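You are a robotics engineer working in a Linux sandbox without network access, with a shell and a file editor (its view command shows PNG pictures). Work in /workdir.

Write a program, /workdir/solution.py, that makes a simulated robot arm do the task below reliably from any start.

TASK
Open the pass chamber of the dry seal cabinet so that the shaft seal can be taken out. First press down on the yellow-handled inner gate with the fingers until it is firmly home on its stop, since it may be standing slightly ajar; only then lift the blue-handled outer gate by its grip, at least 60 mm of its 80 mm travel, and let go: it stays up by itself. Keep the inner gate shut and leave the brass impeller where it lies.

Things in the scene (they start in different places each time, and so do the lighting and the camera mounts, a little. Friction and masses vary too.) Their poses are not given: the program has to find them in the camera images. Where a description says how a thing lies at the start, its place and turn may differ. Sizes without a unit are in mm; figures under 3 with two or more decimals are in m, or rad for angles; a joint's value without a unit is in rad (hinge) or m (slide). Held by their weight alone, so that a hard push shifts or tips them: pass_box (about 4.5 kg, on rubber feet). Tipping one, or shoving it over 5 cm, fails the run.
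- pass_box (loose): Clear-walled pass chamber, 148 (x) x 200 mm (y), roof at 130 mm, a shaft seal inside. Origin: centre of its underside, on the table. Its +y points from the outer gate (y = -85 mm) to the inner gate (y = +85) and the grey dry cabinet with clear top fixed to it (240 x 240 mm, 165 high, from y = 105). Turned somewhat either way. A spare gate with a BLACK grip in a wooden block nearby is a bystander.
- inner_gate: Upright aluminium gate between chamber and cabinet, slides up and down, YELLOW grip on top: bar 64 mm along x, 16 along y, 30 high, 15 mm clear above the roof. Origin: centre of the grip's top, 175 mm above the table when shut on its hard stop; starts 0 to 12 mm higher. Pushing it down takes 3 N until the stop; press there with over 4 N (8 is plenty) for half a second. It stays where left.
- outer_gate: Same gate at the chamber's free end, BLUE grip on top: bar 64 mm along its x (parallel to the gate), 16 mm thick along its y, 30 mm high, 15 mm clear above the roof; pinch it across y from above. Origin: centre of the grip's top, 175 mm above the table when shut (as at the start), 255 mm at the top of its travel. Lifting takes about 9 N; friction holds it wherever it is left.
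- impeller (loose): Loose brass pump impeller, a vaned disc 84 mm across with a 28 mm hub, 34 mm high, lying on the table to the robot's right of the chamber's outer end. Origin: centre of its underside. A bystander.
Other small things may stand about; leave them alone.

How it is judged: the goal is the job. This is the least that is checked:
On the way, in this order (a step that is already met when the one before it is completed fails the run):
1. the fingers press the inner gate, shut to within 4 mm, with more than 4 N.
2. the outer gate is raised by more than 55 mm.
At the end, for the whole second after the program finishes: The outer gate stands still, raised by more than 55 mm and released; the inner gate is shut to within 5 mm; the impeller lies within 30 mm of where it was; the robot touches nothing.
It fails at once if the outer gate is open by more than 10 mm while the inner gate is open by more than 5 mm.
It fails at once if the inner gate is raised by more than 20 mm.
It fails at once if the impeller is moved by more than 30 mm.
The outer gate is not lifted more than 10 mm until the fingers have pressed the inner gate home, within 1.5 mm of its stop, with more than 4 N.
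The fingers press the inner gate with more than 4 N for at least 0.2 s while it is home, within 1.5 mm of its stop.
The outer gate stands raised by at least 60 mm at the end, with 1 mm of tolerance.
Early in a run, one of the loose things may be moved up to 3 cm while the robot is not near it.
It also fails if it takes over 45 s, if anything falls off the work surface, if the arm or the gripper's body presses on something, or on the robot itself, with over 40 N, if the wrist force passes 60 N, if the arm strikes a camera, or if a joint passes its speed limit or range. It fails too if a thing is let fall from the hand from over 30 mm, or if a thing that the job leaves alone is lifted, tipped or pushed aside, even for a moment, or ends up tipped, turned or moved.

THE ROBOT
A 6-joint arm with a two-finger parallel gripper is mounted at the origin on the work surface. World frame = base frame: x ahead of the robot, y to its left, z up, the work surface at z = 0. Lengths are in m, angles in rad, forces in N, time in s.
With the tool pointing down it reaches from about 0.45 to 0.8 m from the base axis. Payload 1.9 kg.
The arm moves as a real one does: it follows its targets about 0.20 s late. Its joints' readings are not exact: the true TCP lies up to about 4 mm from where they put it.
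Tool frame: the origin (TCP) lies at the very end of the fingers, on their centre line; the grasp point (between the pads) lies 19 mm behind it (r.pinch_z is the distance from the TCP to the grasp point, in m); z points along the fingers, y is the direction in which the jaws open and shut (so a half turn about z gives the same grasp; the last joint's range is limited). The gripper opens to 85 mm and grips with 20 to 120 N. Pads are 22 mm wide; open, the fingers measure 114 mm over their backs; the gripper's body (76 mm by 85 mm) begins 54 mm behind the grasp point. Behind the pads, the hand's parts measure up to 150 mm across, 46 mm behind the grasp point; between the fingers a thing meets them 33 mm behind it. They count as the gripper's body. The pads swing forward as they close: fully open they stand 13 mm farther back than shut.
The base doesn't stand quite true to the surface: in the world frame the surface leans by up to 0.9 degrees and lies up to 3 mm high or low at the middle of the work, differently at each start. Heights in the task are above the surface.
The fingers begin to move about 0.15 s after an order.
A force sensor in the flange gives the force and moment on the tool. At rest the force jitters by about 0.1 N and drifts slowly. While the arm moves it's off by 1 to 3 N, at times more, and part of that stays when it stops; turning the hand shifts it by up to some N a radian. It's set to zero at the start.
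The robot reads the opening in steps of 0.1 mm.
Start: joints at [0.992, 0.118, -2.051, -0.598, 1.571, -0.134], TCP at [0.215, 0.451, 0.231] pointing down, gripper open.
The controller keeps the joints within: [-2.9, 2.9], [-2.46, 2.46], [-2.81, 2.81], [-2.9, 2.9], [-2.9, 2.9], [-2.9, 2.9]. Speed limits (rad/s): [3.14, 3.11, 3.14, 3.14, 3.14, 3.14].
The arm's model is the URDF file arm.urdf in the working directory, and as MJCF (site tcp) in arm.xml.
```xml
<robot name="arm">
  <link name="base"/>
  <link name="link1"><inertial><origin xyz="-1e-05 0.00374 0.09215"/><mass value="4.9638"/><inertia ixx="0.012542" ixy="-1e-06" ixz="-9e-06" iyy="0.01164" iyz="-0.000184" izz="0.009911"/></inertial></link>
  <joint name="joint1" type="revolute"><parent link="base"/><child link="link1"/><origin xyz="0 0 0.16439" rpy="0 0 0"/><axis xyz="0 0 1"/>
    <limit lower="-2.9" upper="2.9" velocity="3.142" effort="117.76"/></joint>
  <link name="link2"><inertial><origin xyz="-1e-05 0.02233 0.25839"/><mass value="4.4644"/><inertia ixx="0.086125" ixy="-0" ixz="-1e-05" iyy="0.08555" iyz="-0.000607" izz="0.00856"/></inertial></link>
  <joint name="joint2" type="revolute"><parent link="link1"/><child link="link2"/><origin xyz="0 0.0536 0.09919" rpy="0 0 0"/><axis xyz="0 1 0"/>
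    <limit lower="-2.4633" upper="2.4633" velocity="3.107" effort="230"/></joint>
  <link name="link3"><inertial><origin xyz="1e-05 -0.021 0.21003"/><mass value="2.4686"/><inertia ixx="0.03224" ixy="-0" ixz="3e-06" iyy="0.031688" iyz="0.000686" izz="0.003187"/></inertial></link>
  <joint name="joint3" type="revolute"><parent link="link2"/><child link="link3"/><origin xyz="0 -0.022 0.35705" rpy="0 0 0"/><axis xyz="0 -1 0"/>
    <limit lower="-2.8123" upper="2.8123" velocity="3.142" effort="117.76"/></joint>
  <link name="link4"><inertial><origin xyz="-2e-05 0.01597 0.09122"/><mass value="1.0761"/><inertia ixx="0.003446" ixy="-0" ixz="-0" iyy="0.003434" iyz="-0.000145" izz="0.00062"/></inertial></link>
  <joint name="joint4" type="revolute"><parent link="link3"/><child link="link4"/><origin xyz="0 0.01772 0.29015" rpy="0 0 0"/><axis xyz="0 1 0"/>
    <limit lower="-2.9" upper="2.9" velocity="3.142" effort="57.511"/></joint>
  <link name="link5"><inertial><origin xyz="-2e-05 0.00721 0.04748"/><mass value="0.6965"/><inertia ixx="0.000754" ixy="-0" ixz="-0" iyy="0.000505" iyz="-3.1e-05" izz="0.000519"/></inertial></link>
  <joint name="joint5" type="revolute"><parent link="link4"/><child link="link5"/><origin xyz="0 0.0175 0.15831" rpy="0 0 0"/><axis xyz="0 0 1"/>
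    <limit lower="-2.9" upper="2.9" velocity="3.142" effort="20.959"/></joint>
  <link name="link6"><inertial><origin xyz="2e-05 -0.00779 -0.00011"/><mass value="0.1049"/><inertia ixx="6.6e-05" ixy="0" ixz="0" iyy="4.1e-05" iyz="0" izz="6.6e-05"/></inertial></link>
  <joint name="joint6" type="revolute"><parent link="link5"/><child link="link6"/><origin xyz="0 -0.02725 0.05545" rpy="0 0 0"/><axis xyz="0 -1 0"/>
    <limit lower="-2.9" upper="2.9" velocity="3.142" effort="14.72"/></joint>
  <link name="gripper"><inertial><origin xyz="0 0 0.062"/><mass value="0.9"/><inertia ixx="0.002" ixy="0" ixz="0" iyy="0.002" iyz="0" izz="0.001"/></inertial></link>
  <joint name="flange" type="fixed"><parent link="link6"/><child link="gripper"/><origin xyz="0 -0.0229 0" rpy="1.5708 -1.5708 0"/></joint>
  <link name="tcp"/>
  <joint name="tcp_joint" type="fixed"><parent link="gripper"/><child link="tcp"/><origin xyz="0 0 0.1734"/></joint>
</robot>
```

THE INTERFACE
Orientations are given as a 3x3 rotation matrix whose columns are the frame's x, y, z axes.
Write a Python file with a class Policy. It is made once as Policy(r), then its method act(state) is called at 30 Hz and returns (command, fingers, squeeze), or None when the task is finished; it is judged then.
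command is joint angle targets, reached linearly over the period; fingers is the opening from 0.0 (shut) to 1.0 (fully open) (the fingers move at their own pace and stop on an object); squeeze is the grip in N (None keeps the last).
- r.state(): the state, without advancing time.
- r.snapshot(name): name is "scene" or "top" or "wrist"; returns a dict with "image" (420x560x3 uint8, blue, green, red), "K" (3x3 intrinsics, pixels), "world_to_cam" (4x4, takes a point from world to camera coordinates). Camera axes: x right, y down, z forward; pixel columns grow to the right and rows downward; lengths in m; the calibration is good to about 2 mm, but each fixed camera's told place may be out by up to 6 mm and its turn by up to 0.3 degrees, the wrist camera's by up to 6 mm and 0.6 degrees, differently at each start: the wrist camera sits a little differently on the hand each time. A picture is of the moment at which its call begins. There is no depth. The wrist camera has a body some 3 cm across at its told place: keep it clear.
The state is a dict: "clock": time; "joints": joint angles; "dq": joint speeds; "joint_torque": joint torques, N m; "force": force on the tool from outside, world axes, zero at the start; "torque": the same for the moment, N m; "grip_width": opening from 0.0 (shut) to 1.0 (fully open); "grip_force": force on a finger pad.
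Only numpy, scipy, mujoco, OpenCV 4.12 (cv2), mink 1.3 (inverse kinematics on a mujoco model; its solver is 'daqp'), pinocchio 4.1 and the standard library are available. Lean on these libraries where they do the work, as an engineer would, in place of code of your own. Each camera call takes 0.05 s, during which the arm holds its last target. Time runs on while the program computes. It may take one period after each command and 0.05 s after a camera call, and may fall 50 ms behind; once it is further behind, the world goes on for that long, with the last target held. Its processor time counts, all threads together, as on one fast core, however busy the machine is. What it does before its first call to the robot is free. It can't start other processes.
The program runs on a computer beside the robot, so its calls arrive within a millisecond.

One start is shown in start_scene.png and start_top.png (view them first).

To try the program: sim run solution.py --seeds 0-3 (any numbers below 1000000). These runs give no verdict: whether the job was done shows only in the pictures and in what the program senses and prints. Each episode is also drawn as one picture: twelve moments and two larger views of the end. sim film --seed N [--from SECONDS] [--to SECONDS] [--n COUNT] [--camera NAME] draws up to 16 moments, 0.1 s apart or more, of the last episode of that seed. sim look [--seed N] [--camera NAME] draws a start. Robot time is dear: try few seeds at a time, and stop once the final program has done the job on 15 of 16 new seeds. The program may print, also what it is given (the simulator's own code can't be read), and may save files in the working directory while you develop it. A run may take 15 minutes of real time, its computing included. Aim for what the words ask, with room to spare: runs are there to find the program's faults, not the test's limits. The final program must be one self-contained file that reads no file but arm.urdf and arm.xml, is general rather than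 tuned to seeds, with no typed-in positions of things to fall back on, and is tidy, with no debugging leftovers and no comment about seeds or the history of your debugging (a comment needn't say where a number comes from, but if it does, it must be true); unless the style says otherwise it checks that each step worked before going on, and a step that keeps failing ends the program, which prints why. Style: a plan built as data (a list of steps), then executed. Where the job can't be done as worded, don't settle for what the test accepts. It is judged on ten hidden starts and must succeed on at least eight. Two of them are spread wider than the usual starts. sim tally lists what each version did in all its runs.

View /workdir/start_scene.png

View /workdir/start_top.png

```bash
cd /workdir; ls -la; cat arm.xml; sim --help; sim run --help; sim look --help; sim film --help; nproc
```

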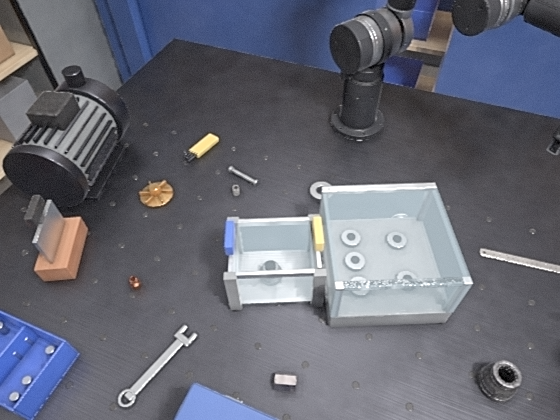

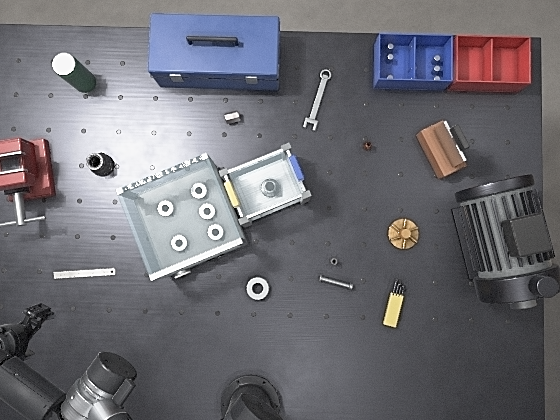

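```text
total 748
drwxr-xr-x  3 agent agent   4096 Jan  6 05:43 .
drwxr-xr-x 23 root  root    4096 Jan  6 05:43 ..
-rw-r--r--  1 agent agent   3038 Jan  1  1970 arm.urdf
-rw-r--r--  1 agent agent   2075 Jan  1  1970 arm.xml
drwxr-xr-x  2 agent agent   4096 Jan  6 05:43 pics
-rw-r--r--  1 agent agent 360880 Jan  1  1970 start_scene.png
-rw-r--r--  1 agent agent 377236 Jan  1  1970 start_top.png
<mujoco model="arm">
  <compiler angle="radian" eulerseq="XYZ"/>
  <worldbody>
    <body name="link1" pos="0 0 0.16439" euler="0 0 0">
      <joint name="joint1" axis="0 0 1" range="-2.9 2.9" armature="2.7"/>
      <inertial pos="-1e-05 0.00374 0.09215" mass="4.9638" fullinertia="0.012542 0.01164 0.009911 -1e-06 -9e-06 -0.000184"/>
      <body name="link2" pos="0 0.0536 0.09919" euler="0 0 0">
        <joint name="joint2" axis="0 1 0" range="-2.4633 2.4633" armature="7.08"/>
        <inertial pos="-1e-05 0.02233 0.25839" mass="4.4644" fullinertia="0.086125 0.08555 0.00856 -0 -1e-05 -0.000607"/>
        <body name="link3" pos="0 -0.022 0.35705" euler="0 0 0">
          <joint name="joint3" axis="0 -1 0" range="-2.8123 2.8123" armature="2.45"/>
          <inertial pos="1e-05 -0.021 0.21003" mass="2.4686" fullinertia="0.03224 0.031688 0.003187 -0 3e-06 0.000686"/>
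          <body name="link4" pos="0 0.01772 0.29015" euler="0 0 0">
            <joint name="joint4" axis="0 1 0" range="-2.9 2.9" armature="0.511"/>
            <inertial pos="-2e-05 0.01597 0.09122" mass="1.0761" fullinertia="0.003446 0.003434 0.00062 -0 -0 -0.000145"/>
            <body name="link5" pos="0 0.0175 0.15831" euler="0 0 0">
              <joint name="joint5" axis="0 0 1" range="-2.9 2.9" armature="0.273"/>
              <inertial pos="-2e-05 0.00721 0.04748" mass="0.6965" fullinertia="0.000754 0.000505 0.000519 -0 -0 -3.1e-05"/>
              <body name="link6" pos="0 -0.02725 0.05545" euler="0 0 0">
                <joint name="joint6" axis="0 -1 0" range="-2.9 2.9" armature="0.228"/>
                <inertial pos="2e-05 -0.00779 -0.00011" mass="0.1049" fullinertia="6.6e-05 4.1e-05 6.6e-05 0 0 0"/>
                <body name="gripper" pos="0 -0.0229 0" euler="1.5708 -1.5708 0">
                  <inertial pos="0 0 0.062" mass="0.9" diaginertia="0.002 0.002 0.001"/>
                  <site name="tcp" pos="0 0 0.1734"/>
                </body>
              </body>
            </body>
          </body>
        </body>
      </body>
    </body>
  </worldbody>
</mujoco>usage: sim [-h] {run,look,film,tally} ...

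positional arguments:
  {run,look,film,tally}

options:
  -h, --help            show this help message and exit
usage: sim run [-h] [--seeds SEEDS] [--film] program

positional arguments:
  program

options:
  -h, --help     show this help message and exit
  --seeds SEEDS
  --film
usage: sim look [-h] [--seed SEED] [--camera CAMERA]

options:
  -h, --help       show this help message and exit
  --seed SEED
  --camera CAMERA
usage: sim film [-h] [--seed SEED] [--from START] [--to STOP] [--n N]
                [--camera CAMERA]

options:
  -h, --help       show this help message and exit
  --seed SEED
  --from START
  --to STOP
  --n N
  --camera CAMERA
4
```

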